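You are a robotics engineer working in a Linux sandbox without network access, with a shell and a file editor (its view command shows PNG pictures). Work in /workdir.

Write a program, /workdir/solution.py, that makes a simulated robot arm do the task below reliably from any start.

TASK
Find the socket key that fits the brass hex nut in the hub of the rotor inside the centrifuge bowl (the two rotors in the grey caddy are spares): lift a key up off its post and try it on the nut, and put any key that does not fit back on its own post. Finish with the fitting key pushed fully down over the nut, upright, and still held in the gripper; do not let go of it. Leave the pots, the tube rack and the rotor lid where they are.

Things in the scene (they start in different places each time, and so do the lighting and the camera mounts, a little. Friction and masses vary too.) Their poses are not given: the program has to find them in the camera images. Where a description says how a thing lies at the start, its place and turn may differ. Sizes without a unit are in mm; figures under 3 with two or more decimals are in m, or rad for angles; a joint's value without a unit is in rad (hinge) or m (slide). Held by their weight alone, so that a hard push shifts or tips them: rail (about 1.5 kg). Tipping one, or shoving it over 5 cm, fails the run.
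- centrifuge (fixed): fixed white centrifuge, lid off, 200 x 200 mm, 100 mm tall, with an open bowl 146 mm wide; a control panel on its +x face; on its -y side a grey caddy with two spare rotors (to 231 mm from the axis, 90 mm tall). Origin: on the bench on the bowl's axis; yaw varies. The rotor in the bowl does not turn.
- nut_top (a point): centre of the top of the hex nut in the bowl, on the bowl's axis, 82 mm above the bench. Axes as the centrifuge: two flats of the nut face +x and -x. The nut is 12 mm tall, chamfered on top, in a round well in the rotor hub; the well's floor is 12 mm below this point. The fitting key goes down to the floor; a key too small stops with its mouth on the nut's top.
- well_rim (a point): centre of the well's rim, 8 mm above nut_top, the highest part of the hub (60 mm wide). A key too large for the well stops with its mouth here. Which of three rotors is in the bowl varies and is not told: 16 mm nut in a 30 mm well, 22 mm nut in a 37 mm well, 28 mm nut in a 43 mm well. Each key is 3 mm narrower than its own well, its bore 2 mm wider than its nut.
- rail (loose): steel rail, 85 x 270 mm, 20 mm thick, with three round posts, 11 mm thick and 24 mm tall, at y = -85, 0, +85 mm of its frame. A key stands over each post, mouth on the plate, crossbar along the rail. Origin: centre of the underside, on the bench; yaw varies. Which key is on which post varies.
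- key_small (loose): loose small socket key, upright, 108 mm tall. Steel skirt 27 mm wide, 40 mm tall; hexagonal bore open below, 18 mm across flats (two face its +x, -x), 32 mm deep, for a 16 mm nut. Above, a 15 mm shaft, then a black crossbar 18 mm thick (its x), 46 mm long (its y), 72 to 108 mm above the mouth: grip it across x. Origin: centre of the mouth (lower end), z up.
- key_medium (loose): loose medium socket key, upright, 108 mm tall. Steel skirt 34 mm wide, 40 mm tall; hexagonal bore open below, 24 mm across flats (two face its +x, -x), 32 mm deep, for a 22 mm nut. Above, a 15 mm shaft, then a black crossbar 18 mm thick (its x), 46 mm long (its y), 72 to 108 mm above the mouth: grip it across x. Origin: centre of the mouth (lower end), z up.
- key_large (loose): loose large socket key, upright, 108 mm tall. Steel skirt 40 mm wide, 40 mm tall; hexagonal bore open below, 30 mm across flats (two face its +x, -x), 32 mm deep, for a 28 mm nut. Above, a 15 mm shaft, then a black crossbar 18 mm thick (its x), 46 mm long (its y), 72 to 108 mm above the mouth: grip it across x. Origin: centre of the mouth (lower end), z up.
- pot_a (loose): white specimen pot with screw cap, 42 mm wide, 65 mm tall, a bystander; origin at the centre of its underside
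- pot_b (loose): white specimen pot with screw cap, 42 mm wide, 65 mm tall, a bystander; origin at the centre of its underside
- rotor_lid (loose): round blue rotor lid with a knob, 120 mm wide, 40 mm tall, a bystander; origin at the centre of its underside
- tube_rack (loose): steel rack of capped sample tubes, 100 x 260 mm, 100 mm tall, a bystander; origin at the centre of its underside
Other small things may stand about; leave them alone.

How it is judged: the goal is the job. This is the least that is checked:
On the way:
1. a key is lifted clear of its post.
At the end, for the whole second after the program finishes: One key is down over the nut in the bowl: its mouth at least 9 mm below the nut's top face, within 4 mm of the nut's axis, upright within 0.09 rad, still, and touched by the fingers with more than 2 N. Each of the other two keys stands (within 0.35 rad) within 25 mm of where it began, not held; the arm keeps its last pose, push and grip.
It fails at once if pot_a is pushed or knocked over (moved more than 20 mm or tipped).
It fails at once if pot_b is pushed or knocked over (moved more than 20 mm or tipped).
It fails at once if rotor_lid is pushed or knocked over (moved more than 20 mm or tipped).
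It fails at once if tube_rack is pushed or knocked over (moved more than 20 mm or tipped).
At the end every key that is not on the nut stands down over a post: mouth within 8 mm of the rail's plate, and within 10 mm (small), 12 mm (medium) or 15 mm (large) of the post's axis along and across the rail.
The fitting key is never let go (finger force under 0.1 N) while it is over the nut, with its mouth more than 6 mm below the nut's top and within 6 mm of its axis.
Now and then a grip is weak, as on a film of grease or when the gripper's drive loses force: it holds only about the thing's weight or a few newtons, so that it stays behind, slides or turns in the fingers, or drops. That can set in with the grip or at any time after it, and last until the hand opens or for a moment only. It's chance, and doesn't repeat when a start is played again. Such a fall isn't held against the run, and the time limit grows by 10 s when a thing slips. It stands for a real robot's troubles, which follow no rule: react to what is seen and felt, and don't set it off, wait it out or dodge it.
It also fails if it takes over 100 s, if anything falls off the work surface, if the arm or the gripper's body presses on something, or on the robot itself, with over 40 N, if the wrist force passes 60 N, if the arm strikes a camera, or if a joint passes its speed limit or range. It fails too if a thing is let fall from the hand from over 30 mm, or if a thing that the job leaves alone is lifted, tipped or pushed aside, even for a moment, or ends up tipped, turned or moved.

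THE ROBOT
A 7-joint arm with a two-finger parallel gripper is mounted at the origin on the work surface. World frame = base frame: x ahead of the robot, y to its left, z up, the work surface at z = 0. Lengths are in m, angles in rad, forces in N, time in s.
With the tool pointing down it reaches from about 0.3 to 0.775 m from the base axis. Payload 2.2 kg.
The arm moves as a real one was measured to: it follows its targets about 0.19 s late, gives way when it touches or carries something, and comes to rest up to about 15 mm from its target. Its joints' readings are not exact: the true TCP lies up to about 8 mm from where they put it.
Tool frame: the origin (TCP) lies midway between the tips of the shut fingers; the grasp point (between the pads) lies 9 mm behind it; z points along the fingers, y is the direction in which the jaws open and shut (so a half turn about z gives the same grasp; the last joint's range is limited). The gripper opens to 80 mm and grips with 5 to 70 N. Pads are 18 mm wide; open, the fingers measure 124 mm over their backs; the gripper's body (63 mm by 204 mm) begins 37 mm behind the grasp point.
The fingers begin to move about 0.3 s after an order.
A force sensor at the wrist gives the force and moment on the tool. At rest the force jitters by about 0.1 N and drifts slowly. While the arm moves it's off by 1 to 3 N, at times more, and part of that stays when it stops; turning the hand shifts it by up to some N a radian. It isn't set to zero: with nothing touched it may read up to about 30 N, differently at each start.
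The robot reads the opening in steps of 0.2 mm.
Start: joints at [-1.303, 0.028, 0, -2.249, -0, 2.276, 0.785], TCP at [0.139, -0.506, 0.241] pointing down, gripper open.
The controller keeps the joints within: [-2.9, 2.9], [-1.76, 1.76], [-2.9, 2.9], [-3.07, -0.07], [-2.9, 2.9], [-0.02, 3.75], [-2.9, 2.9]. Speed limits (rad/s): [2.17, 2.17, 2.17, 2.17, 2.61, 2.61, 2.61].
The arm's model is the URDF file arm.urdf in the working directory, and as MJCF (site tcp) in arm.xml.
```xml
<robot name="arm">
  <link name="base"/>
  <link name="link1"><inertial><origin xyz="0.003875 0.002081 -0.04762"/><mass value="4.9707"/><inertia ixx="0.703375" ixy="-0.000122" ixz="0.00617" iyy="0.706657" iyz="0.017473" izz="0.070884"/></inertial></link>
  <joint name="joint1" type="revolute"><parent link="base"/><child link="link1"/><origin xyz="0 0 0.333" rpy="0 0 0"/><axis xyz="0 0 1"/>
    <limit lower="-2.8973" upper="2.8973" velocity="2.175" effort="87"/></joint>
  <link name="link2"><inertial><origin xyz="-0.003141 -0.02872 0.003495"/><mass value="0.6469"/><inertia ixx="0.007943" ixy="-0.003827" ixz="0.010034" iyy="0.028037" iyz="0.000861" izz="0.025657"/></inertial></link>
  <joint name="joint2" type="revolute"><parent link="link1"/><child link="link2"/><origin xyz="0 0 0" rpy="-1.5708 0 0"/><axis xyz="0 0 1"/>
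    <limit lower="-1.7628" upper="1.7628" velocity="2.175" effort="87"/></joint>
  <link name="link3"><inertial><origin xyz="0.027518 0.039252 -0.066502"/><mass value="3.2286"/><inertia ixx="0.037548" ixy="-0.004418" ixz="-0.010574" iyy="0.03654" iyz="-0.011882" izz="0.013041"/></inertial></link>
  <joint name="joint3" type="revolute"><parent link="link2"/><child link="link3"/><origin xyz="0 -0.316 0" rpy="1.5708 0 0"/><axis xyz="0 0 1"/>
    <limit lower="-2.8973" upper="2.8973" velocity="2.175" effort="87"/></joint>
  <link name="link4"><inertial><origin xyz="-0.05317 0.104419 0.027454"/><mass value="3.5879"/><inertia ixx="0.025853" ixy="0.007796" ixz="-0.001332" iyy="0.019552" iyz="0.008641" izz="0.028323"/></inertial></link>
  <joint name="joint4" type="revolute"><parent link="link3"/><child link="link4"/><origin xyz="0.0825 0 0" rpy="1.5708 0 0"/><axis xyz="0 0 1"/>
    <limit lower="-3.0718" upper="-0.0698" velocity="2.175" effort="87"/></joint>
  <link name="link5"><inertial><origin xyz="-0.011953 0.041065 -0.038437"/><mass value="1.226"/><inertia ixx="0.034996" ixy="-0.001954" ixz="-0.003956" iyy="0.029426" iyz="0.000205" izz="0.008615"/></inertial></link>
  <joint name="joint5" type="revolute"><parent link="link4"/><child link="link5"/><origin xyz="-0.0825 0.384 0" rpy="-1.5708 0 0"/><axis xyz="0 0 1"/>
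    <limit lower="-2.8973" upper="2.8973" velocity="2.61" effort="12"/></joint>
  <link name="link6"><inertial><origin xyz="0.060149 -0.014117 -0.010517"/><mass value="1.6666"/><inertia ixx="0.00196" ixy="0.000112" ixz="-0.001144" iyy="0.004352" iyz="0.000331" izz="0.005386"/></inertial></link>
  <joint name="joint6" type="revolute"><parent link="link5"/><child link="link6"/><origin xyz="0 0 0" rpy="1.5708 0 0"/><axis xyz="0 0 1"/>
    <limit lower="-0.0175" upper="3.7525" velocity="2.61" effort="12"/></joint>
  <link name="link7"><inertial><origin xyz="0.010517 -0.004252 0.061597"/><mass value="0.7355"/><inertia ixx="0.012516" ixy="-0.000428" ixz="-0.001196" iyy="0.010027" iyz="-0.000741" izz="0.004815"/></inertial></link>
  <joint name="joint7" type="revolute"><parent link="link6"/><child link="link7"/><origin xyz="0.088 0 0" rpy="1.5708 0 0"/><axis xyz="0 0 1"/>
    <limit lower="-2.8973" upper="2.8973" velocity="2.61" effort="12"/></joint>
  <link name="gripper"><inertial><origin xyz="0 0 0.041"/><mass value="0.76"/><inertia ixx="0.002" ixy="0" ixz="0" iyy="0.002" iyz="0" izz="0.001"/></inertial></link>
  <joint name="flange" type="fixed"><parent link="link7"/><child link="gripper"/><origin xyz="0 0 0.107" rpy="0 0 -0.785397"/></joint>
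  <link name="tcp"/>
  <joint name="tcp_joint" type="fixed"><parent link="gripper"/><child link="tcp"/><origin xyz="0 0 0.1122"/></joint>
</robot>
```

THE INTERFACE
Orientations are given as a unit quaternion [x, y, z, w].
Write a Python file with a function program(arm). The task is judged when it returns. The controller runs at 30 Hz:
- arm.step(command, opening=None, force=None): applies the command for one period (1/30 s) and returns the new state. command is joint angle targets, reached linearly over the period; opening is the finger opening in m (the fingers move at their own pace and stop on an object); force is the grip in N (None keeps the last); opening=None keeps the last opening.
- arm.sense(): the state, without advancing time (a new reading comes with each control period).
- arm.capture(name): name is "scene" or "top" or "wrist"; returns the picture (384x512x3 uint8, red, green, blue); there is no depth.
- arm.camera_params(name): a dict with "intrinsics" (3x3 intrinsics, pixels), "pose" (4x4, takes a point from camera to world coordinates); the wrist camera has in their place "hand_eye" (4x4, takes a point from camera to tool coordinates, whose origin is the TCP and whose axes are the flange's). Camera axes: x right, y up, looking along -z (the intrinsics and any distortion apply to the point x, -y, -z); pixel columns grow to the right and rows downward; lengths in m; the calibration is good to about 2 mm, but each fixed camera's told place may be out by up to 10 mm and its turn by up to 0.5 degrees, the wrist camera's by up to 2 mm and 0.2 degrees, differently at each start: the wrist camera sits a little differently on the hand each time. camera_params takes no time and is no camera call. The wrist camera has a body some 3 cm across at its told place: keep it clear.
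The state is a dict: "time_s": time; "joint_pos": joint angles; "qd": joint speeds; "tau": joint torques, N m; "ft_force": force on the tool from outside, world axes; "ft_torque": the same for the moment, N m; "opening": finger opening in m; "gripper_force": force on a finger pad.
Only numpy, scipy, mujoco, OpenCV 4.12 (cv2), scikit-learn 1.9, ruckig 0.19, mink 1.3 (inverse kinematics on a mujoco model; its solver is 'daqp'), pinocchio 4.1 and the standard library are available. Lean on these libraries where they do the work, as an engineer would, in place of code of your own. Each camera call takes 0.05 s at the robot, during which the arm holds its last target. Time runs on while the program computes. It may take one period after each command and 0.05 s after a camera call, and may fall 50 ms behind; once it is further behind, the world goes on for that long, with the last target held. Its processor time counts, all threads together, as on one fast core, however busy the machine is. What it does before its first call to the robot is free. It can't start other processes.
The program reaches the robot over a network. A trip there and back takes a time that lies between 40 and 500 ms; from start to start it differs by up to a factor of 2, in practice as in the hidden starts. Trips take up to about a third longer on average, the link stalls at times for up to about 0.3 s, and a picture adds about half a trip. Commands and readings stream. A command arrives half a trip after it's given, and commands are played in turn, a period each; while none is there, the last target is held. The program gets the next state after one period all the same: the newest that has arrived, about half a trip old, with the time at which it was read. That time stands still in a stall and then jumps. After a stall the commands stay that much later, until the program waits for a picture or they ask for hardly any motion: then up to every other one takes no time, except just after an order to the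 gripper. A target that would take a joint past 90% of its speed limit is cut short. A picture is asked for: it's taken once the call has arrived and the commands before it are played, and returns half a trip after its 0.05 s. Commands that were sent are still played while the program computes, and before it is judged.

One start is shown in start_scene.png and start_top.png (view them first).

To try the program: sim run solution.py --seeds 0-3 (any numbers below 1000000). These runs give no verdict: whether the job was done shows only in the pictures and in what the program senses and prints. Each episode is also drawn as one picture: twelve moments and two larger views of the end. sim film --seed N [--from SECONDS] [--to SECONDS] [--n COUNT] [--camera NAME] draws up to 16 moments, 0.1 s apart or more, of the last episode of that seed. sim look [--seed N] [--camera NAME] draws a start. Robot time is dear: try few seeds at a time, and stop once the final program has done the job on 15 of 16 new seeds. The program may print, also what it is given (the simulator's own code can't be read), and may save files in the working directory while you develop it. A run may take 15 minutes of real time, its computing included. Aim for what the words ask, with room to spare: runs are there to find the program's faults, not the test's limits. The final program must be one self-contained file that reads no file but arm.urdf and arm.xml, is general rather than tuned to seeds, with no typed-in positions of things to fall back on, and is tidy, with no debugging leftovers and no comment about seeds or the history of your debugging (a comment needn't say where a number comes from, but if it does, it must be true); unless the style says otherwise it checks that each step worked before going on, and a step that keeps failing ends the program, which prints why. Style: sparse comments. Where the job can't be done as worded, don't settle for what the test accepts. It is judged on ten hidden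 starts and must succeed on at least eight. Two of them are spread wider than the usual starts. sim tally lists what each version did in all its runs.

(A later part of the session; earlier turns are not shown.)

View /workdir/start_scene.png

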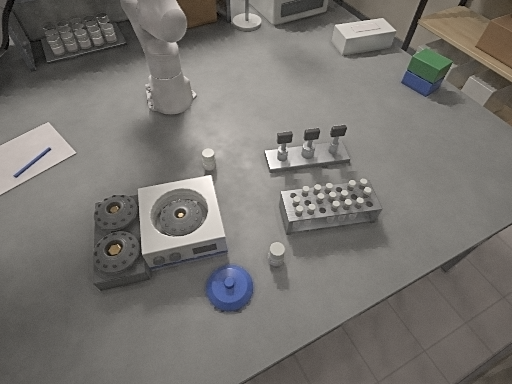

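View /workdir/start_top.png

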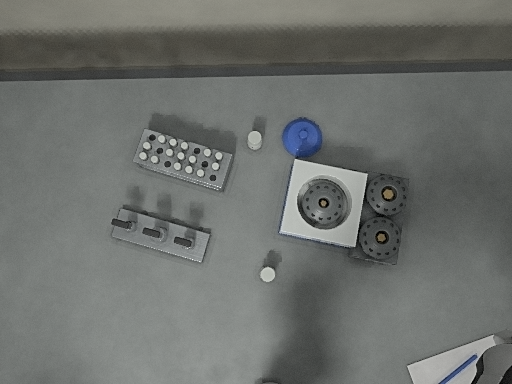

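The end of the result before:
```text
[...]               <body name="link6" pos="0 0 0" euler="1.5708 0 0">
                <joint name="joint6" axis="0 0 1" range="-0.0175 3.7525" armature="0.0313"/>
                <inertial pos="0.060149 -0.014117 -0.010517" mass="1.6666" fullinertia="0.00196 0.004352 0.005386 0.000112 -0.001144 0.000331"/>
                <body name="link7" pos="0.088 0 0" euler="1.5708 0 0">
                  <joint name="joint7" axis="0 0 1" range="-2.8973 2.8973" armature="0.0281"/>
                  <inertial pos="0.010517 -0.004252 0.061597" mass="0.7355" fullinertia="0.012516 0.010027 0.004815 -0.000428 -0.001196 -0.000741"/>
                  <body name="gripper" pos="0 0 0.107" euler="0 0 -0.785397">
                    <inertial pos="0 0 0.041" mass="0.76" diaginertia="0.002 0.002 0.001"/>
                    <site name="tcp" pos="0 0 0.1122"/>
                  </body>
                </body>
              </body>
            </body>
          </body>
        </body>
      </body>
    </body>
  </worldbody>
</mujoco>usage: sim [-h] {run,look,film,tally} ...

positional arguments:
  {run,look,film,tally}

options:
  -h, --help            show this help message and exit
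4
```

```bash
cd /workdir; for c in run look film tally; do sim $c --help; done; sim tally; for s in 0 1 2 3 4 5; do sim look --seed $s --camera top; done; ls pics
```

```text
usage: sim run [-h] [--seeds SEEDS] [--film] program

positional arguments:
  program

options:
  -h, --help     show this help message and exit
  --seeds SEEDS
  --film
usage: sim look [-h] [--seed SEED] [--camera CAMERA]

options:
  -h, --help       show this help message and exit
  --seed SEED
  --camera CAMERA
usage: sim film [-h] [--seed SEED] [--from START] [--to STOP] [--n N]
                [--camera CAMERA]

options:
  -h, --help       show this help message and exit
  --seed SEED
  --from START
  --to STOP
  --n N
  --camera CAMERA
usage: sim tally [-h] [program]

positional arguments:
  program

options:
  -h, --help  show this help message and exit
no runs yet
picture: /workdir/pics/look_1.png
picture: /workdir/pics/look_2.png
picture: /workdir/pics/look_3.png
picture: /workdir/pics/look_4.png
picture: /workdir/pics/look_5.png
picture: /workdir/pics/look_6.png
look_1.png
look_2.png
look_3.png
look_4.png
look_5.png
look_6.png
```

```bash
cd /workdir; for s in 6 7 8 9 10 11; do sim look --seed $s --camera top; done; python -c "
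import cv2,numpy as np
im=[cv2.imread(f'pics/look_{i}.png') for i in range(1,13)]
print(im[0].shape)
cv2.imwrite('m.png',np.vstack([np.hstack(im[i*3:i*3+3]) for i in range(4)]))"; sim look --seed 0 --camera wrist
```

View /workdir/m.png

View /workdir/pics/look_13.png

```text
picture: /workdir/pics/look_7.png
picture: /workdir/pics/look_8.png
picture: /workdir/pics/look_9.png
picture: /workdir/pics/look_10.png
picture: /workdir/pics/look_11.png
picture: /workdir/pics/look_12.png
(384, 512, 3)
picture: /workdir/pics/look_13.png
```

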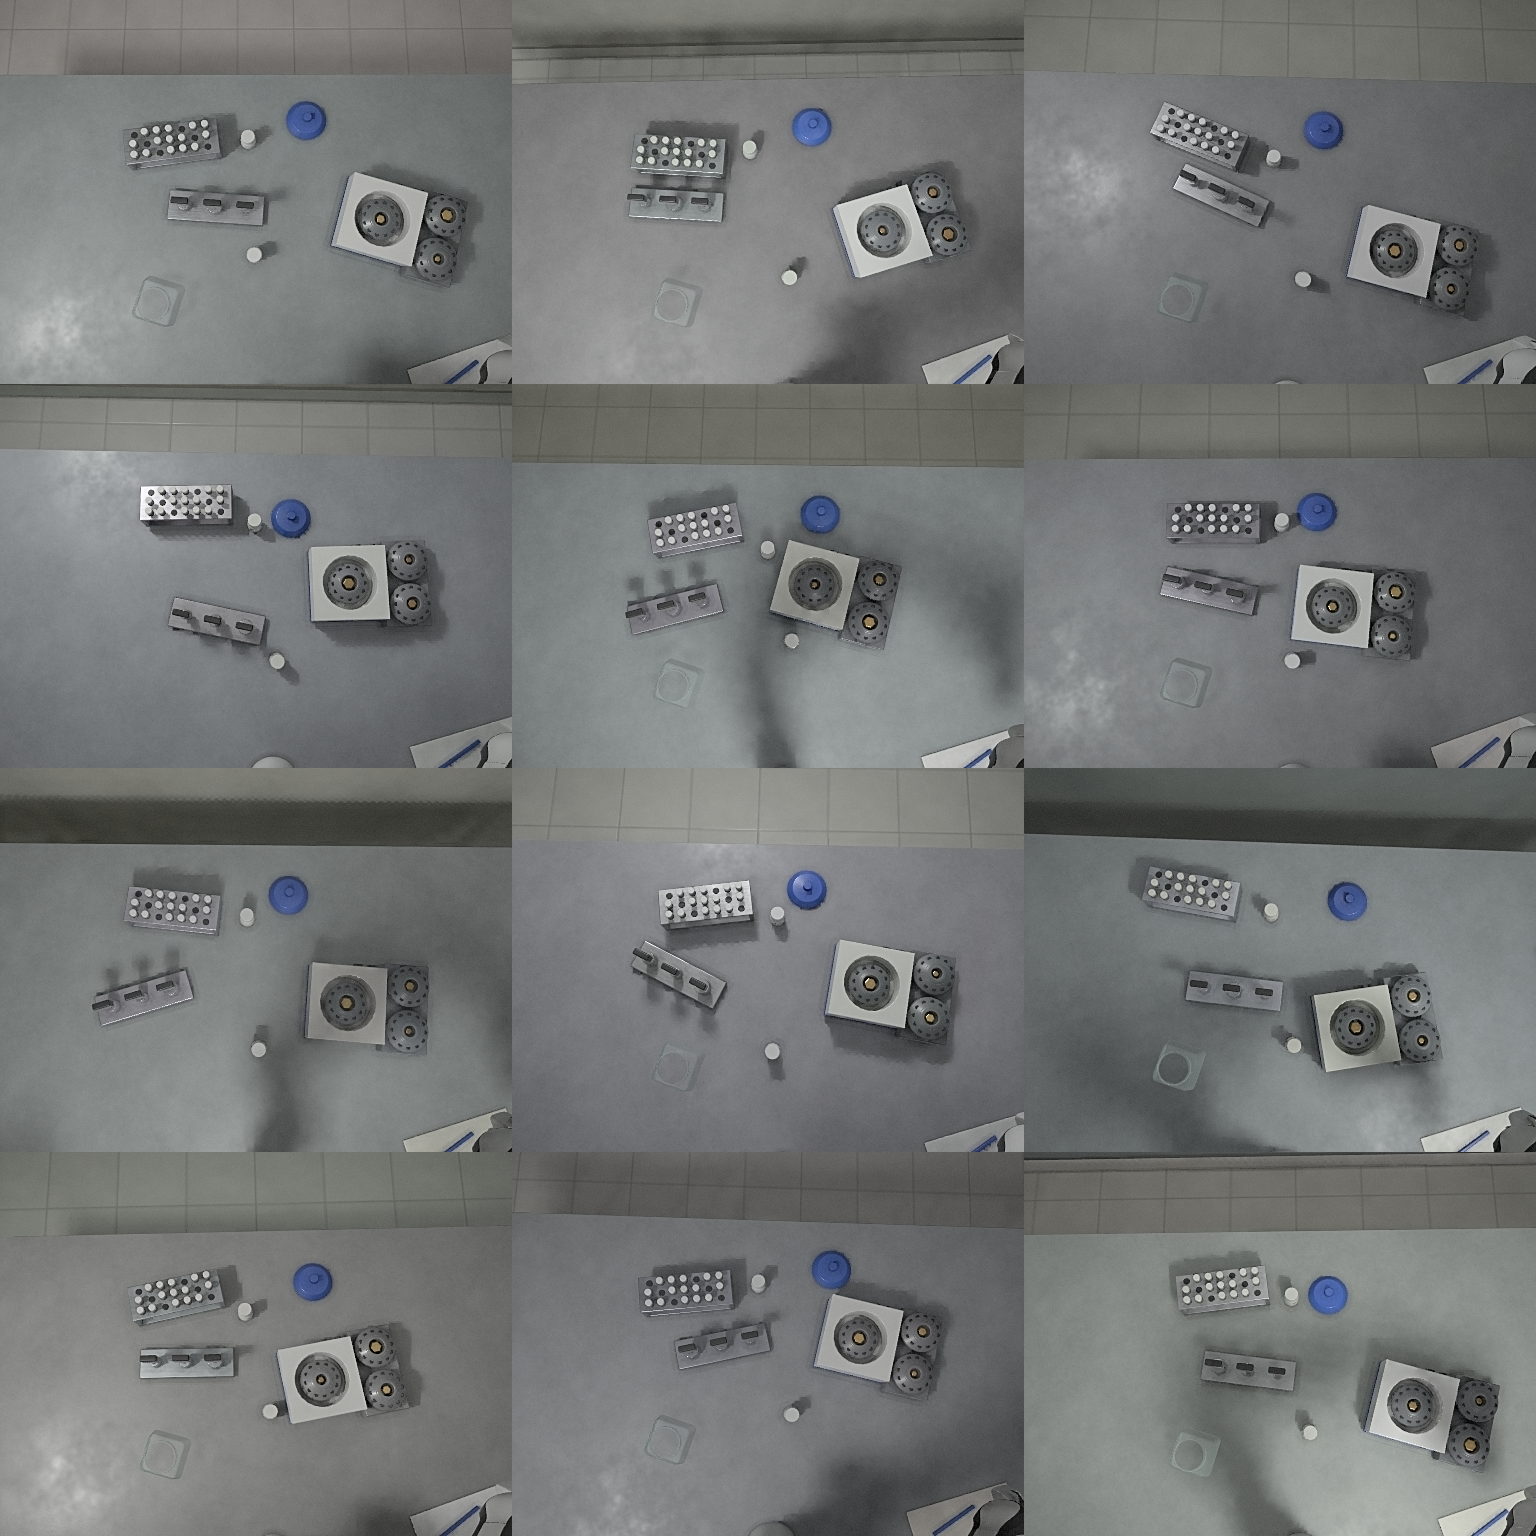

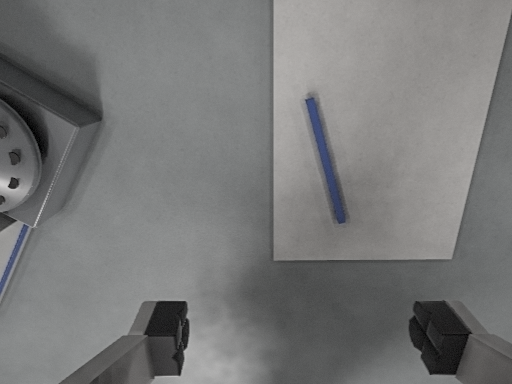

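```bash
cd /workdir; mkdir -p dev data; cat > dev/p0.py <<'E'
import numpy as np, pickle, os, time
def program(arm):
    np.set_printoptions(precision=4,suppress=True)
    d={}
    print(arm.sense())
    for n in ['top','scene','wrist']:
        p=arm.camera_params(n); print(n,p)
        d[n]=(arm.capture(n),p); print(arm.sense()['time_s'])
    d['s']=arm.sense()
    k=len([f for f in os.listdir('data') if f.startswith('start')])
    pickle.dump(d,open(f'data/start{k}.pkl','wb'))
E
sim run dev/p0.py --seeds 0; ls data
```

```text
seed 0: ran (2.48 s)
  peaks (forces smoothed over 0.04 s; joint_speed as a share of its limit): {'wrist_N': 0.06, 'joint_speed': 0.0}
  printed:
    {'time_s': 0.0, 'joint_pos': array([-1.3031,  0.0266,  0.0006, -2.2482, -0.    ,  2.2765,  0.7854]), 'qd': array([-0.0019, -0.0004, -0.0017, -0.0002,  0.0006,  0.0027,  0.0005]), 'tau': array([ -0.1129, -28.9245,  -0.0389,  20.7545,   0.4722,   2.2281,
             0.0075]), 'ft_force': array([ 2.7099,  4.8832, -8.1585]), 'ft_torque': array([ 0.1616, -0.0085,  0.0458]), 'gripper_force': 0.0, 'opening': 0.08047800000000001}
    top {'intrinsics': array([[422.6714,   0.    , 256.5483],
           [  0.    , 422.6714, 186.555 ],
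           [  0.    ,   0.    ,   1.    ]]), 'pose': array([[-0.0101,  0.9858, -0.1679,  0.4078],
           [-0.9999, -0.0098,  0.0031,  0.0305],
           [ 0.0015,  0.1679,  0.9858,  1.2076],
           [ 0.    ,  0.    ,  0.    ,  1.    ]])}
    0.275
    scene {'intrinsics': array([[326.9958,   0.    , 250.6758],
           [  0.    , 326.9958, 191.5405],
           [  0.    ,   0.    ,   1.    ]]), 'pose': array([[ 0.519 , -0.7114,  0.4738,  1.0228],
           [ 0.8548,  0.4293, -0.2916, -0.2286],
           [ 0.004 ,  0.5564,  0.8309,  0.8493],
           [ 0.    ,  0.    ,  0.    ,  1.    ]])}
    0.675
    wrist {'intrinsics': array([[324.1542,   0.    , 253.1065],
           [  0.    , 324.1542, 193.4205],
           [  0.    ,   0.    ,   1.    ]]), 'hand_eye': array([[-0.0001,  0.9242,  0.3818,  0.0842],
           [ 1.    ,  0.0003, -0.0003, -0.0175],
           [-0.0004,  0.3818, -0.9242, -0.0923],
           [ 0.    ,  0.    ,  0.    ,  1.    ]])}
    1.0667
1 run
start0.pkl
```

```bash
cd /workdir; cat > dev/base.py <<'E'
import cv2
import mujoco
import numpy as np
from scipy.optimize import least_squares
from scipy.spatial.transform import Rotation as Rot
DT=1/30
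def down(yaw):
    c,s=np.cos(yaw),np.sin(yaw)
    return np.array([[c,s,0],[s,-c,0],[0,0,-1.]])
class Kin:
    def __init__(s):
        s.m=mujoco.MjModel.from_xml_path('arm.xml'); s.d=mujoco.MjData(s.m)
    def fk(s,q):
        s.d.qpos[:]=q; mujoco.mj_kinematics(s.m,s.d)
        T=np.eye(4); T[:3,:3]=s.d.site_xmat[0].reshape(3,3); T[:3,3]=s.d.site_xpos[0]; return T
    def ik(s,p,R,q):
        q=q.copy(); J=np.zeros((6,7))
        for i in range(50):
            T=s.fk(q); mujoco.mj_comPos(s.m,s.d); mujoco.mj_jacSite(s.m,s.d,J[:3],J[3:],0)
            e=np.r_[p-T[:3,3],Rot.from_matrix(R@T[:3,:3].T).as_rotvec()]
            if np.abs(e).max()<1e-5: break
            Jx=J.copy(); Jx[:,2]=0
            dq=Jx.T@np.linalg.solve(Jx@Jx.T+1e-5*np.eye(6),e)
            q+=dq*min(1,.3/np.abs(dq).max())
        return q
class Cam:
    def __init__(s,K,T): s.K=K; s.T=T
    def project(s,P):
        c=(np.asarray(P)-s.T[:3,3])@s.T[:3,:3]
        return np.stack([s.K[0,2]+s.K[0,0]*c[...,0]/-c[...,2], s.K[1,2]+s.K[1,1]*c[...,1]/c[...,2]],-1)
    def on_plane(s,uv,z):
        uv=np.asarray(uv,float)
        d=np.stack([(uv[...,0]-s.K[0,2])/s.K[0,0],-(uv[...,1]-s.K[1,2])/s.K[1,1],-np.ones(uv.shape[:-1])],-1)@s.T[:3,:3].T
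        return s.T[:3,3]+d*((z-s.T[2,3])/d[...,2])[...,None]
E
cat > dev/t0.py <<'E'
exec(open('dev/base.py').read())
import pickle
d=pickle.load(open('data/start0.pkl','rb'))
im,p=d['top']; c=Cam(p['intrinsics'],p['pose'])
print(c.on_plane([380,218],.082),c.on_plane([[180,200],[213,202],[245,205]],.128))
cv2.imwrite('m.png',cv2.resize(im[90:300,110:490,::-1],None,fx=4,fy=4,interpolation=cv2.INTER_CUBIC))
E
python dev/t0.py
```

View /workdir/m.png

```text
[ 0.51103467 -0.30164981  0.082     ] [[0.55840411 0.22464814 0.128     ]
 [0.5523625  0.13960686 0.128     ]
 [0.54376418 0.05726928 0.128     ]]
```

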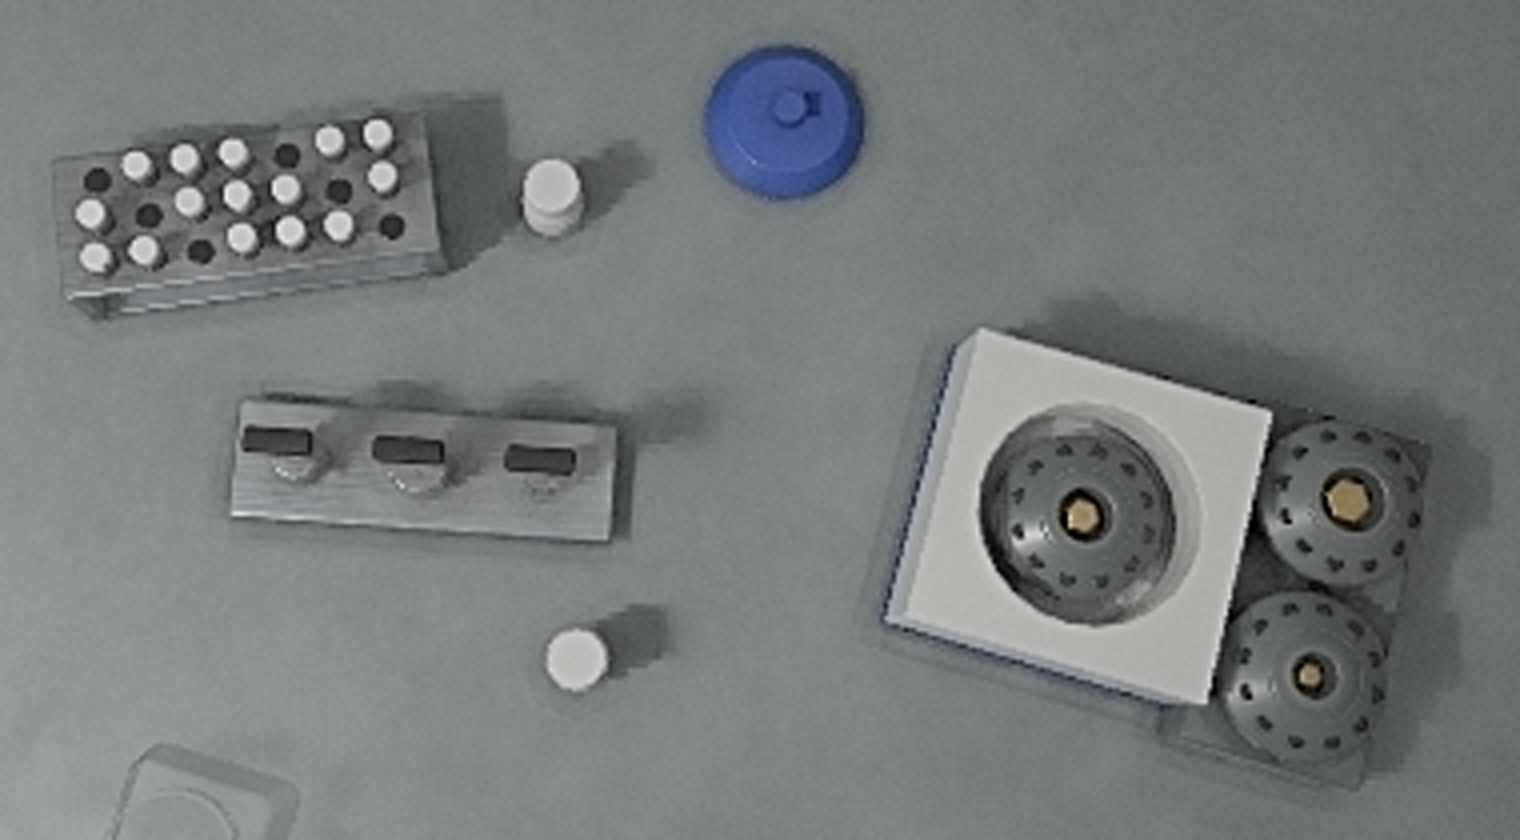

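```bash
cd /workdir; cat dev/base.py > dev/p1.py; cat >> dev/p1.py <<'E'
import pickle
def program(arm):
    np.set_printoptions(precision=4,suppress=True)
    k=Kin(); log=[]; pics=[]
    s=arm.sense(); S={'q':s['joint_pos'].copy(),'b':np.zeros(7)}
    he=arm.camera_params('wrist')
    def step(q,**kw):
        s=arm.step(q+S['b'],**kw); S['q']=q; log.append((q.copy(),S['b'].copy(),s)); return s
    def move(p,yaw,T,**kw):
        q0=S['q']; q1=k.ik(np.array(p),down(yaw),q0); n=int(T*30)
        for i in range(1,n+1):
            t=i/n; step(q0+(q1-q0)*(10*t**3-15*t**4+6*t**5),**kw)
        for i in range(24): s=step(q1)
        print(p,'err',(k.fk(s['joint_pos'])[:3,3]-p)*1000,(s['joint_pos']-q1)*1000,s['ft_force'])
        for j in range(2):
            S['b']=S['b']+(q1-s['joint_pos'])
            for i in range(21): s=step(q1)
            print('   ','err',(k.fk(s['joint_pos'])[:3,3]-p)*1000,(s['joint_pos']-q1)*1000)
    def snap():
        im=arm.capture('wrist'); s=step(S['q']); pics.append((im,k.fk(s['joint_pos']),he,s))
    h=np.pi/2
    S['q']=S['q']
    q=S['q'].copy()
    q0=q.copy(); q1=np.array([-.5,0,0,-2.1,0,2.1,-1.2])
    for i in range(1,61):
        t=i/60; step(q0+(q1-q0)*(10*t**3-15*t**4+6*t**5))
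    move([.511,-.33,.24],h,1);snap()
    move([.511,-.36,.17],h,1);snap()
    move([.511,-.3016,.19],h,1);snap()
    move([.53,-.1,.28],h,1.2)
    move([.552,.14,.28],h-.08,1.2);snap()
    move([.552,.14,.24],0-.08,1.5);snap()
    move([.552,.14,.17],h-.08,1.5);snap()
    move([.552,.14,.145],h-.08,1,opening=.05);snap()
    pickle.dump((log,pics),open('data/p1.pkl','wb'))
E
sim run dev/p1.py --seeds 0; python -c "
import pickle,cv2,numpy as np
l,p=pickle.load(open('data/p1.pkl','rb'))
im=[x[0][...,::-1] for x in p]+[p[0][0]*0]*2
cv2.imwrite('m.png',np.vstack([np.hstack(im[i*3:i*3+3]) for i in range(3)]))"
```

View /workdir/m.png

```text
seed 0: ran (33.45 s)
  peaks (forces smoothed over 0.04 s; joint_speed as a share of its limit): {'wrist_N': 1.58, 'joint_speed': 0.72}
  printed:
    [0.511, -0.33, 0.24] err [-1.8328  3.7629  0.7954] [ 1.4844 -8.4368  2.0831 -8.7189  0.0091 -4.8601 14.3084] [ 1.4857  3.2993 -8.4919]
        err [-0.7155  2.8355  1.7191] [ 1.1979 -6.8594  2.0771 -4.5141  0.0094 -4.8622  2.4005]
        err [-0.439  -0.0256 -0.2531] [-0.5149  0.2577  0.0856  0.1218  0.0082 -1.7182 -0.7831]
    [0.511, -0.36, 0.17] err [-0.0419 -1.3418 -0.9609] [-0.3515  3.5149 -1.4106  2.775   0.0105  0.6628 -1.6111] [ 1.757   3.367  -8.3342]
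        err [-0.0416 -1.342  -0.9611] [-0.3506  3.5155 -1.4113  2.7752  0.0098  0.6646 -1.6112]
        err [-0.0425 -1.3428 -0.961 ] [-0.3523  3.5145 -1.4113  2.7735  0.0087  0.6659 -1.6132]
    [0.511, -0.3016, 0.19] err [ 7.4929 -6.1127 -2.5701] [ -6.0361  27.9151   3.5307  33.8801   0.0099  -3.1133 -28.8374] [ 2.0901  3.3327 -8.0603]
        err [-0.2498 -1.4662 -0.3239] [-5.9679  2.8249  3.5307  3.8325  0.0092 -3.1116 -2.6341]
        err [-0.3834  0.9812 -0.0448] [-2.5291 -0.8315  3.5279 -0.6277  0.0111 -3.1121  1.6112]
    [0.53, -0.1, 0.28] err [ 2.1745  0.7588 -1.6078] [  0.8978  -3.4189   1.2204 -13.9896   0.0099  31.9337   3.8136] [ 2.0551  2.9932 -8.4896]
        err [-1.9448  0.8723 -2.9943] [  0.895   -4.0095   0.0267 -13.9872   0.0097  13.1192   3.8137]
        err [-1.4659  0.6409 -0.3998] [ 0.8966 -4.3165 -0.2328 -6.6046  0.0085  2.9273  3.8144]
    [0.552, 0.14, 0.28] err [-5.8882 -3.0541  4.7623] [ -1.2546 -26.9997  -1.4296 -23.6602   0.0091   2.9608  -4.9431] [ 2.1744  3.2814 -8.1517]
        err [-0.1983 -1.6285 -0.464 ] [-1.2547 -1.0645 -1.4303 -2.6069  0.009   1.3195 -3.2049]
        err [ 0.7177 -0.8925  0.4849] [-0.3956  0.8116 -1.4278  2.3727  0.0082 -1.5092 -1.036 ]
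    [0.552, 0.14, 0.24] err [ 0.8401 -0.7151  3.6778] [ -0.1307  14.4809  -1.4292  38.5916   0.007  -59.3303  -0.5559] [ 1.4799  4.7516 -8.0379]
        err [ 2.797   0.1522 -3.7582] [ 0.504  14.4785 -1.4271 10.1306  0.0085  0.6191 -0.1677]
        err [ 2.3313  0.3551 -0.8526] [ 1.0476  7.0479 -1.4281  6.9365  0.0071  1.2941 -0.1683]
    [0.552, 0.14, 0.17] err [-2.513   0.8267  4.5875] [  3.9263 -16.1496  -1.374  -11.5338   0.0097   1.4461  29.4427] [ 1.8099  3.053  -8.1171]
        err [-3.1639  0.6572 -0.0709] [  3.9268  -7.4085  -1.376  -11.533    0.0115   4.7908   2.2413]
        err [-3.0723  0.6812 -0.0639] [  3.9282  -7.2629  -1.3762 -11.3486   0.0091   4.9541   0.4508]
    [0.552, 0.14, 0.145] err [-1.0549  1.1885 -0.4405] [ 3.9292 -0.868  -1.3757 -2.7664  0.0113  1.7938  0.406 ] [ 1.8825  3.386  -8.4373]
        err [-0.8747  0.5416 -0.436 ] [ 2.7497 -0.8664 -1.3767 -2.7686  0.0122  1.8655  0.4029]
        err [-0.431  -0.4725 -0.2836] [ 0.8276 -0.8658 -1.3746 -2.3826  0.0112  1.8706  0.069 ]
seed 0 drawn, picture: /workdir/pics/film_2_0.png
1 run
```

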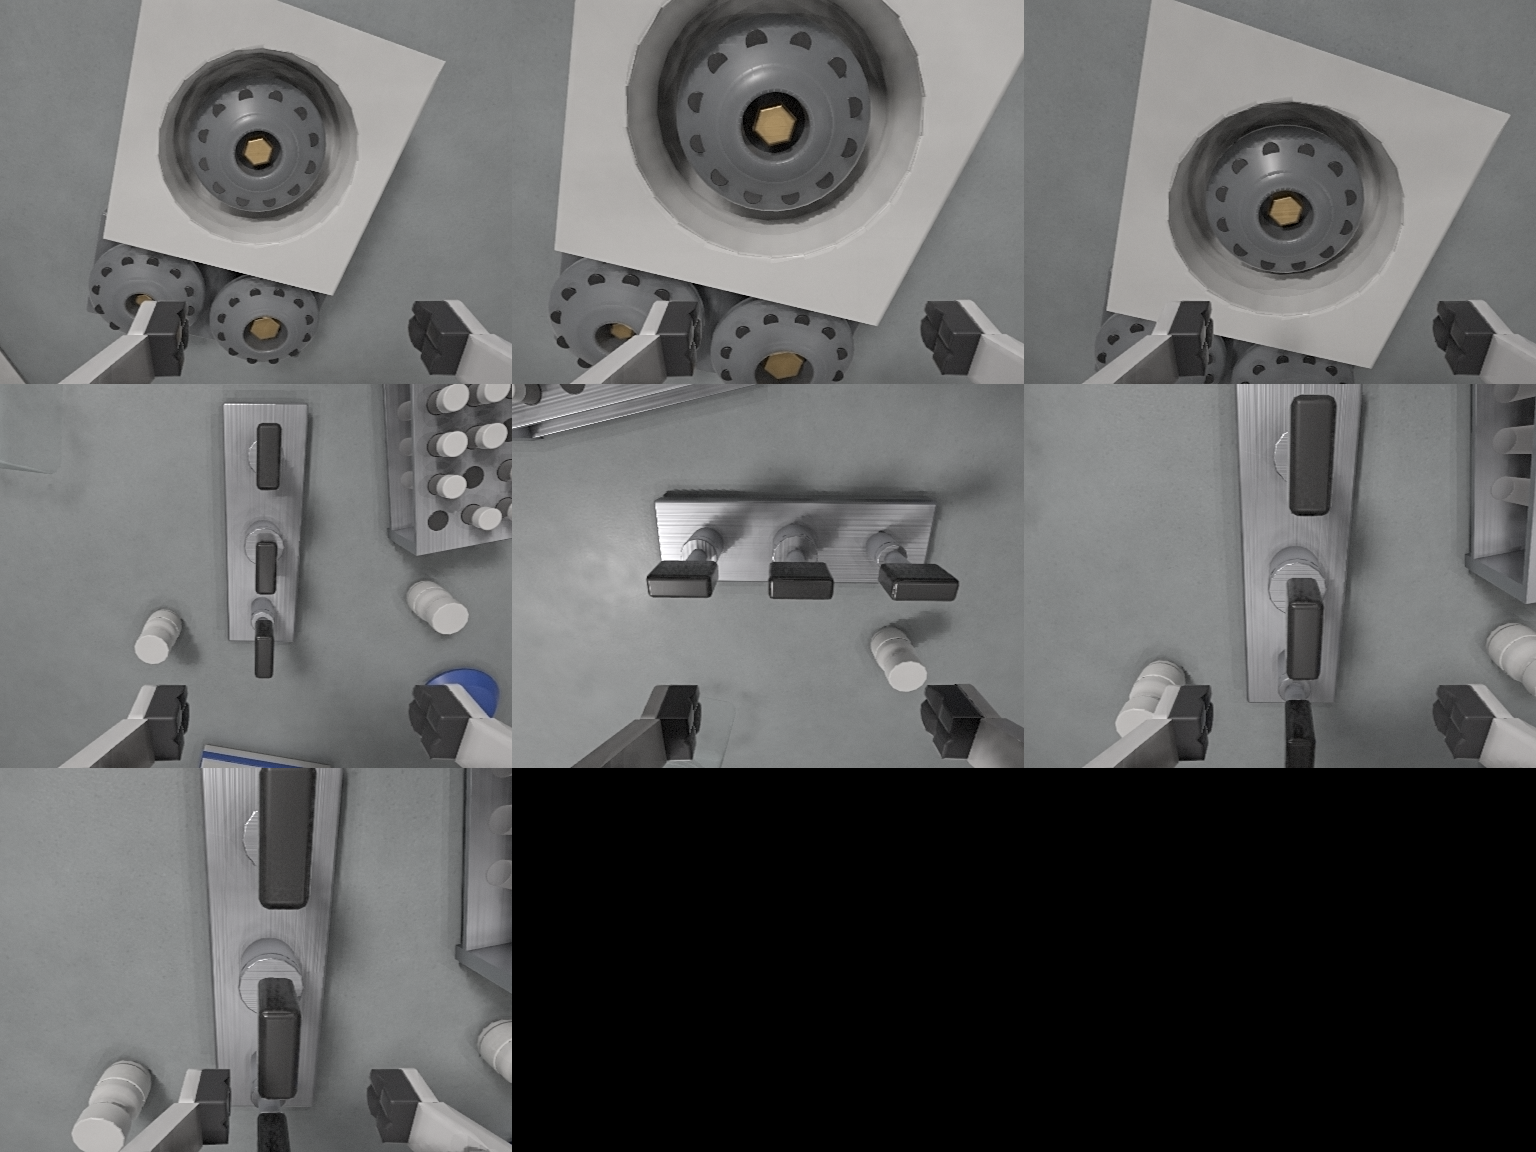

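```bash
cd /workdir; python -c "import matplotlib; print(matplotlib.__version__)"; cat > dev/plot.py <<'E'
import cv2,numpy as np
def plot(rows,fn='m.png',W=1600,H=190):
    out=[]
    cols=[(200,0,0),(0,140,0),(0,0,220),(0,160,200),(160,0,160),(0,0,0),(120,120,120)]
    for name,t,ys in rows:
        im=np.full((H,W,3),255,np.uint8); t=np.asarray(t)
        lo=min(np.nanmin(y) for y in ys); hi=max(np.nanmax(y) for y in ys)+1e-9
        X=lambda t_:(t_-t[0])/(t[-1]-t[0])*(W-70)+60; Y=lambda y:H-8-(y-lo)/(hi-lo)*(H-16)
        for s in range(int(t[0])+1,int(t[-1])+1):
            cv2.line(im,(int(X(s)),0),(int(X(s)),H),(230,230,230)); cv2.putText(im,str(s),(int(X(s)),H-2),0,.35,(0,0,0))
        if lo<0<hi: cv2.line(im,(60,int(Y(0))),(W,int(Y(0))),(180,180,180))
        for y,c in zip(ys,cols): cv2.polylines(im,[np.c_[X(t),Y(np.asarray(y))].astype(np.int32)],False,c,1,cv2.LINE_AA)
        cv2.putText(im,f'{hi:.3g}',(0,12),0,.45,(0,0,0)); cv2.putText(im,f'{lo:.3g}',(0,H-4),0,.45,(0,0,0)); cv2.putText(im,name,(0,H//2),0,.45,(0,0,200))
        im[-1]=0; out.append(im)
    cv2.imwrite(fn,np.vstack(out))
E
cat > dev/t1.py <<'E'
exec(open('dev/base.py').read()); exec(open('dev/plot.py').read())
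import pickle
np.set_printoptions(precision=3,suppress=True,linewidth=150)
l,p=pickle.load(open('data/p1.pkl','rb'))
qc=np.array([a+b for a,b,s in l]); q=np.array([s['joint_pos'] for a,b,s in l]); qd=np.array([s['qd'] for a,b,s in l]); tau=np.array([s['tau'] for a,b,s in l]); t=np.array([s['time_s'] for a,b,s in l])
k=Kin(); g=[]
for x in q:
    k.d.qpos[:]=x; mujoco.mj_forward(k.m,k.d); g.append(k.d.qfrc_bias.copy())
g=np.array(g)
print(np.diff(t)[:120])
for lag in range(2,14): print(lag,np.std(np.roll(qc,lag,0)[20:]-q[20:],0)*1000)
lag=9
e=np.roll(qc,lag,0)-q; e[:lag]=0
plot([(f'j{j+1}',t,[e[:,j]*1e3,np.clip(qd[:,j]*300,-30,30),(tau-g)[:,j]*10]) for j in range(7)])
E
python dev/t1.py
```

View /workdir/m.png

```text
[0.    0.    0.025 0.025 0.042 0.033 0.025 0.042 0.033 0.025 0.042 0.025 0.033 0.033 0.033 0.033 0.033 0.042 0.033 0.025 0.042 0.025 0.033 0.042
 0.033 0.025 0.042 0.033 0.033 0.033 0.025 0.042 0.033 0.033 0.033 0.033 0.025 0.042 0.033 0.033 0.033 0.033 0.033 0.025 0.033 0.042 0.033 0.033
 0.025 0.033 0.033 0.042 0.025 0.042 0.033 0.025 0.042 0.025 0.042 0.033 0.025 0.042 0.025 0.033 0.033 0.042 0.033 0.033 0.025 0.042 0.025 0.042
 0.033 0.033 0.033 0.033 0.025 0.033 0.042 0.033 0.033 0.025 0.042 0.033 0.033 0.025 0.033 0.033 0.042 0.033 0.033 0.033 0.033 0.025 0.042 0.025
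 0.033 0.042 0.033 0.025 0.042 0.033 0.033 0.025 0.042 0.033 0.033 0.033 0.033 0.033 0.033 0.033 0.033 0.033 0.025 0.042 0.033 0.025 0.033 0.033]
2 [ 57.612  43.049   5.081  35.074   0.046  35.675 188.405]
3 [ 52.698  40.582   5.065  33.545   0.046  34.122 172.399]
4 [ 47.696  38.063   5.049  31.997   0.046  32.566 156.182]
5 [ 42.617  35.497   5.033  30.433   0.046  31.015 139.78 ]
6 [ 37.473  32.894   5.017  28.859   0.046  29.48  123.223]
7 [ 32.278  30.264   5.001  27.282   0.046  27.971 106.548]
8 [27.053 27.622  4.985 25.71   0.046 26.503 89.803]
9 [21.827 24.988  4.968 24.153  0.046 25.092 73.059]
10 [16.656 22.392  4.952 22.625  0.046 23.763 56.444]
11 [11.676 19.876  4.935 21.153  0.046 22.582 40.268]
12 [ 7.36  17.508  4.919 19.768  0.046 21.576 25.536]
13 [ 5.615 15.381  4.903 18.496  0.046 20.763 16.79 ]
Traceback (most recent call last):
  File "<string>", line 1, in <module>
    import matplotlib; print(matplotlib.__version__)
    ^^^^^^^^^^^^^^^^^
ModuleNotFoundError: No module named 'matplotlib'
```

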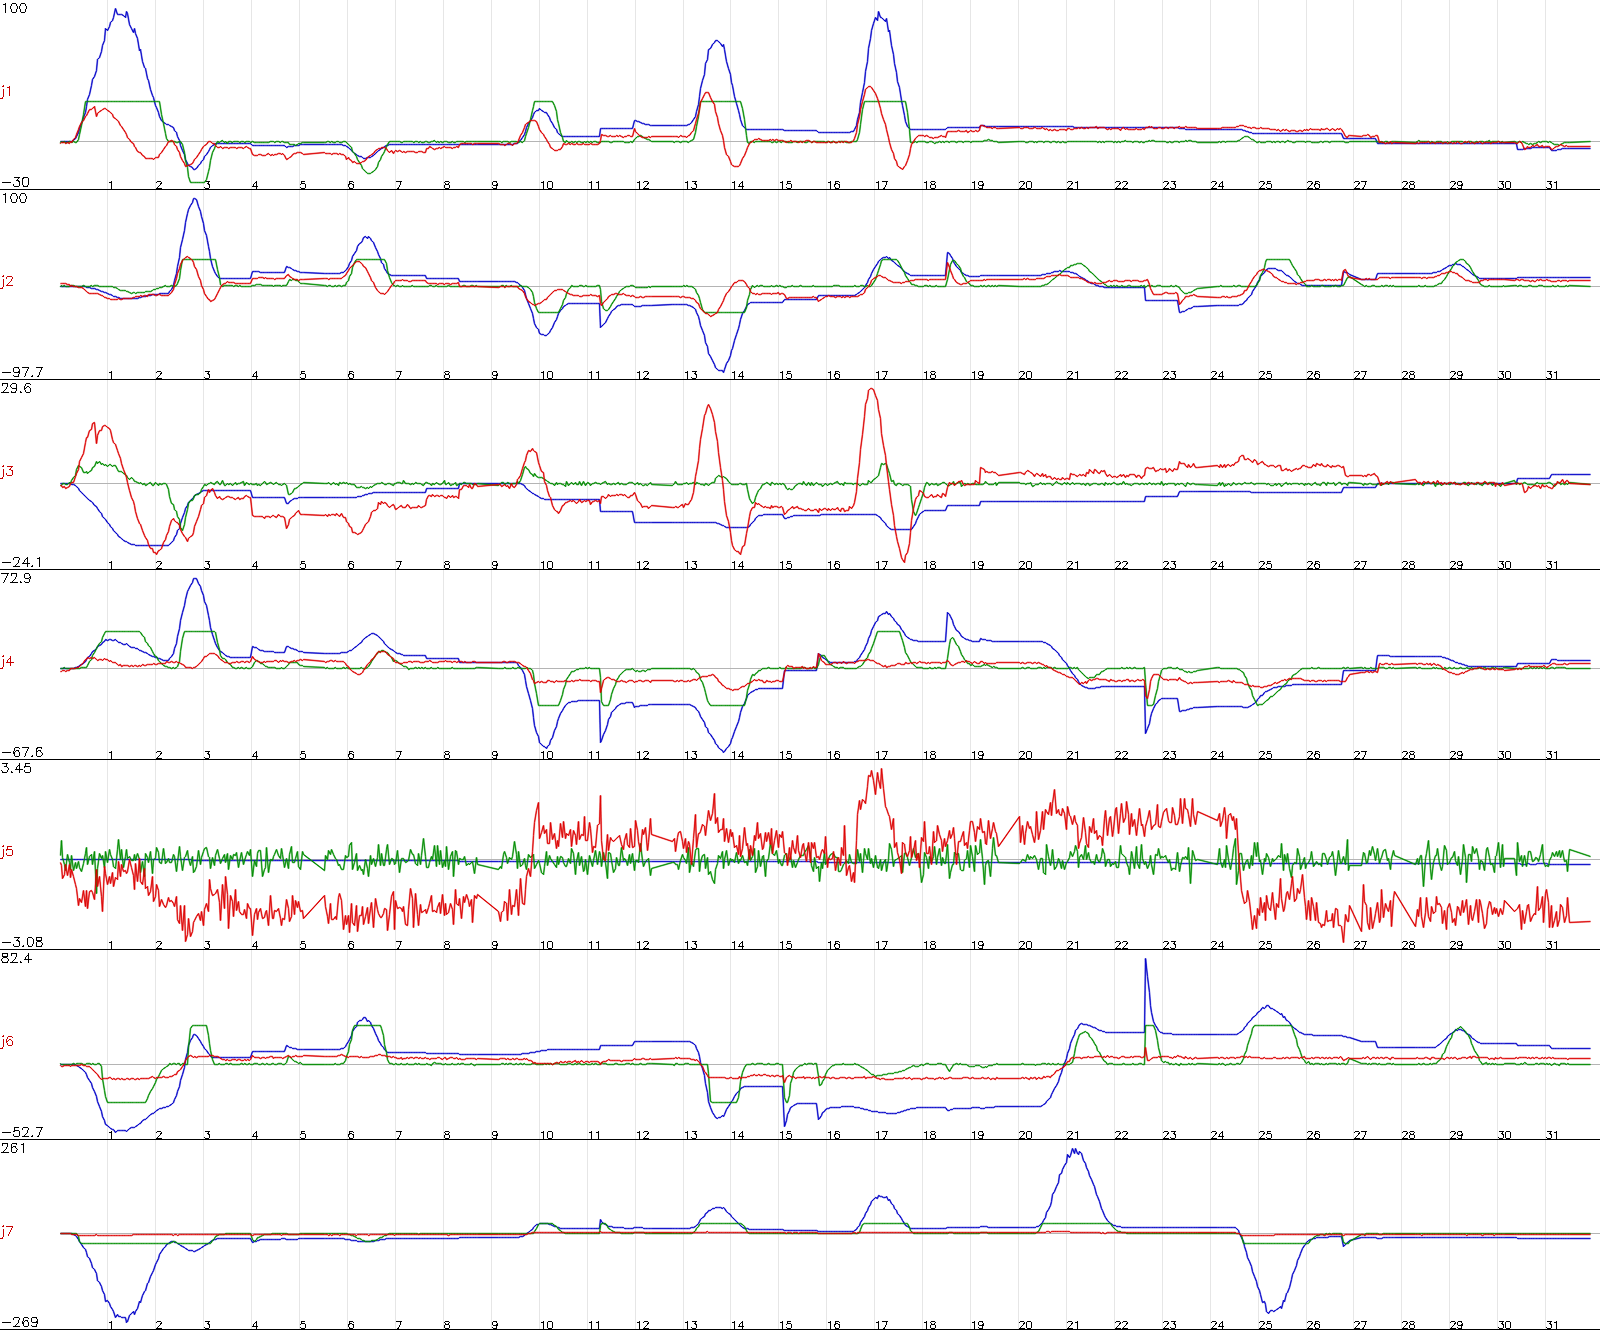

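```bash
cd /workdir; cat > dev/t2.py <<'E'
exec(open('dev/t1.py').read().split('print(np.diff')[0])
Js=[]
for x in q:
    k.fk(x); mujoco.mj_comPos(k.m,k.d); J=np.zeros((6,7)); mujoco.mj_jacSite(k.m,k.d,J[:3],J[3:],0); Js.append(J)
Js=np.array(Js)
y=tau-g
best=None
for off in [0,.05,.11]:
 for lag in [6,7,8,9,10]:
  e=np.roll(qc,lag,0)-q; e[:lag]=0
  A=[]
  J=Js.copy(); J[:,:3]+=np.cross(J[:,3:],np.array([0,0,off])[None,:,None],axis=1)
  for v in (e,-qd):
    for sl in (slice(0,3),slice(3,6)):
        A.append(np.einsum('nij,nik,nk->nj',J[:,sl],J[:,sl],v))
    for j in range(7):
        a=np.zeros_like(v); a[:,j]=v[:,j]; A.append(a)
  for j in range(7):
        a=np.zeros_like(v); a[:,j]=1; A.append(a)
  A=np.stack(A,-1)
  r=least_squares(lambda x:(A@x-y).ravel(),np.zeros(A.shape[-1]),jac=lambda x:A.reshape(-1,A.shape[-1]),loss='soft_l1',f_scale=.1)
  print(off,lag,r.cost,r.x[:18].round(1))
  if best is None or r.cost<best[0]: best=(r.cost,A@r.x,r.x)
print(best[2])
plot([(f'j{j+1}',t,[np.clip(best[1][:,j],-2,2),np.clip(qd[:,j]*30,-1,1),np.clip(y[:,j],-2,2)]) for j in range(7)])
E
python dev/t2.py
```

View /workdir/m.png

```text
0 6 89.38240914446519 [197.9   0.1  18.1  39.9  71.2  23.  264.4  29.4  10.3  29.7   0.1   5.1   8.6   9.4   5.4   6.5   5.2   2.1]
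0 7 65.09076577469644 [249.3   1.8  26.9  42.2  69.5  22.1 455.9  28.5  14.8  32.9   0.3   6.1   8.9   9.1   5.2   4.1   4.6   2.7]
0 8 42.23316676823252 [303.7   4.5  36.1  44.   66.9  20.8 659.9  27.2  16.   33.6   0.7   6.7   9.    6.4   5.    2.1   3.9   2.5]
0 9 36.34592807848567 [353.1   7.4  41.2  45.7  62.8  19.3 846.2  25.7  15.2  30.2   0.9   6.1   8.8   2.7   4.6   0.3   3.2   1.9]
0 10 55.64195396578594 [353.4   6.1  39.5  47.1  65.   19.1 854.9  26.5  15.9  19.7   0.5   4.5   8.3  -1.7   4.    1.4   2.4   1.5]
0.05 6 87.8143570829346 [207.7   1.2  15.6  36.1  69.   23.4 -16.2  30.    9.5  31.3   0.3   4.6   8.   12.4   5.8   6.9   5.1   1.9]
0.05 7 61.519740115279724 [267.    4.   25.1  37.2  65.1  23.2 154.5  29.   13.1  35.7   0.8   5.8   8.1  12.    5.8   3.4   4.4   2.4]
0.05 8 34.27473928104714 [326.8   7.5  34.3  37.8  61.5  22.4 355.9  27.5  13.7  36.6   1.2   6.4   8.2   8.9   5.5   1.4   3.6   2.1]
0.05 9 23.625439828128883 [382.4  11.   40.1  38.6  57.3  21.3 547.8  25.9  12.5  33.2   1.3   5.9   8.2   4.4   5.1  -0.6   2.8   1.6]
0.05 10 44.32678140353058 [390.9  10.1  38.8  39.6  58.7  20.5 590.9  26.5  12.7  22.5   0.9   4.4   7.8  -0.2   4.2   0.2   2.1   1.2]
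0.11 6 88.63899744598818 [ 212.     2.3   14.7   32.3   66.8   24.9 -400.7   29.8    8.8   32.1    0.6    4.4    7.4   12.9    6.1   12.1    4.6    1.7]
0.11 7 61.79786249289476 [ 277.2    6.    24.4   31.8   61.4   25.3 -103.1   28.7   11.7   37.2    1.2    5.7    7.4   12.6    6.3    6.9    3.8    2.1]
0.11 8 31.745953436705783 [346.7  10.8  33.7  30.4  54.8  25.4  86.1  26.8  11.1  39.3   1.7   6.2   7.2   9.6   6.1   2.4   2.8   1.7]
0.11 9 15.741346600670242 [410.2  15.1  39.4  29.2  49.6  24.7 172.3  25.    9.3  36.2   1.9   5.6   7.2   5.    5.5   0.2   2.1   1.1]
0.11 10 37.47910863570946 [430.6  15.4  40.   29.4  49.1  23.5 179.8  24.9   8.4  26.1   1.4   4.3   7.   -0.8   4.5   0.1   1.3   0.8]
[410.242  15.131  39.421  29.19   49.607  24.688 172.259  25.002   9.312  36.227   1.892   5.588   7.158   4.978   5.502   0.236   2.055   1.143
  -0.004  -0.023   0.01    0.003  -0.029  -0.002  -0.041]
```

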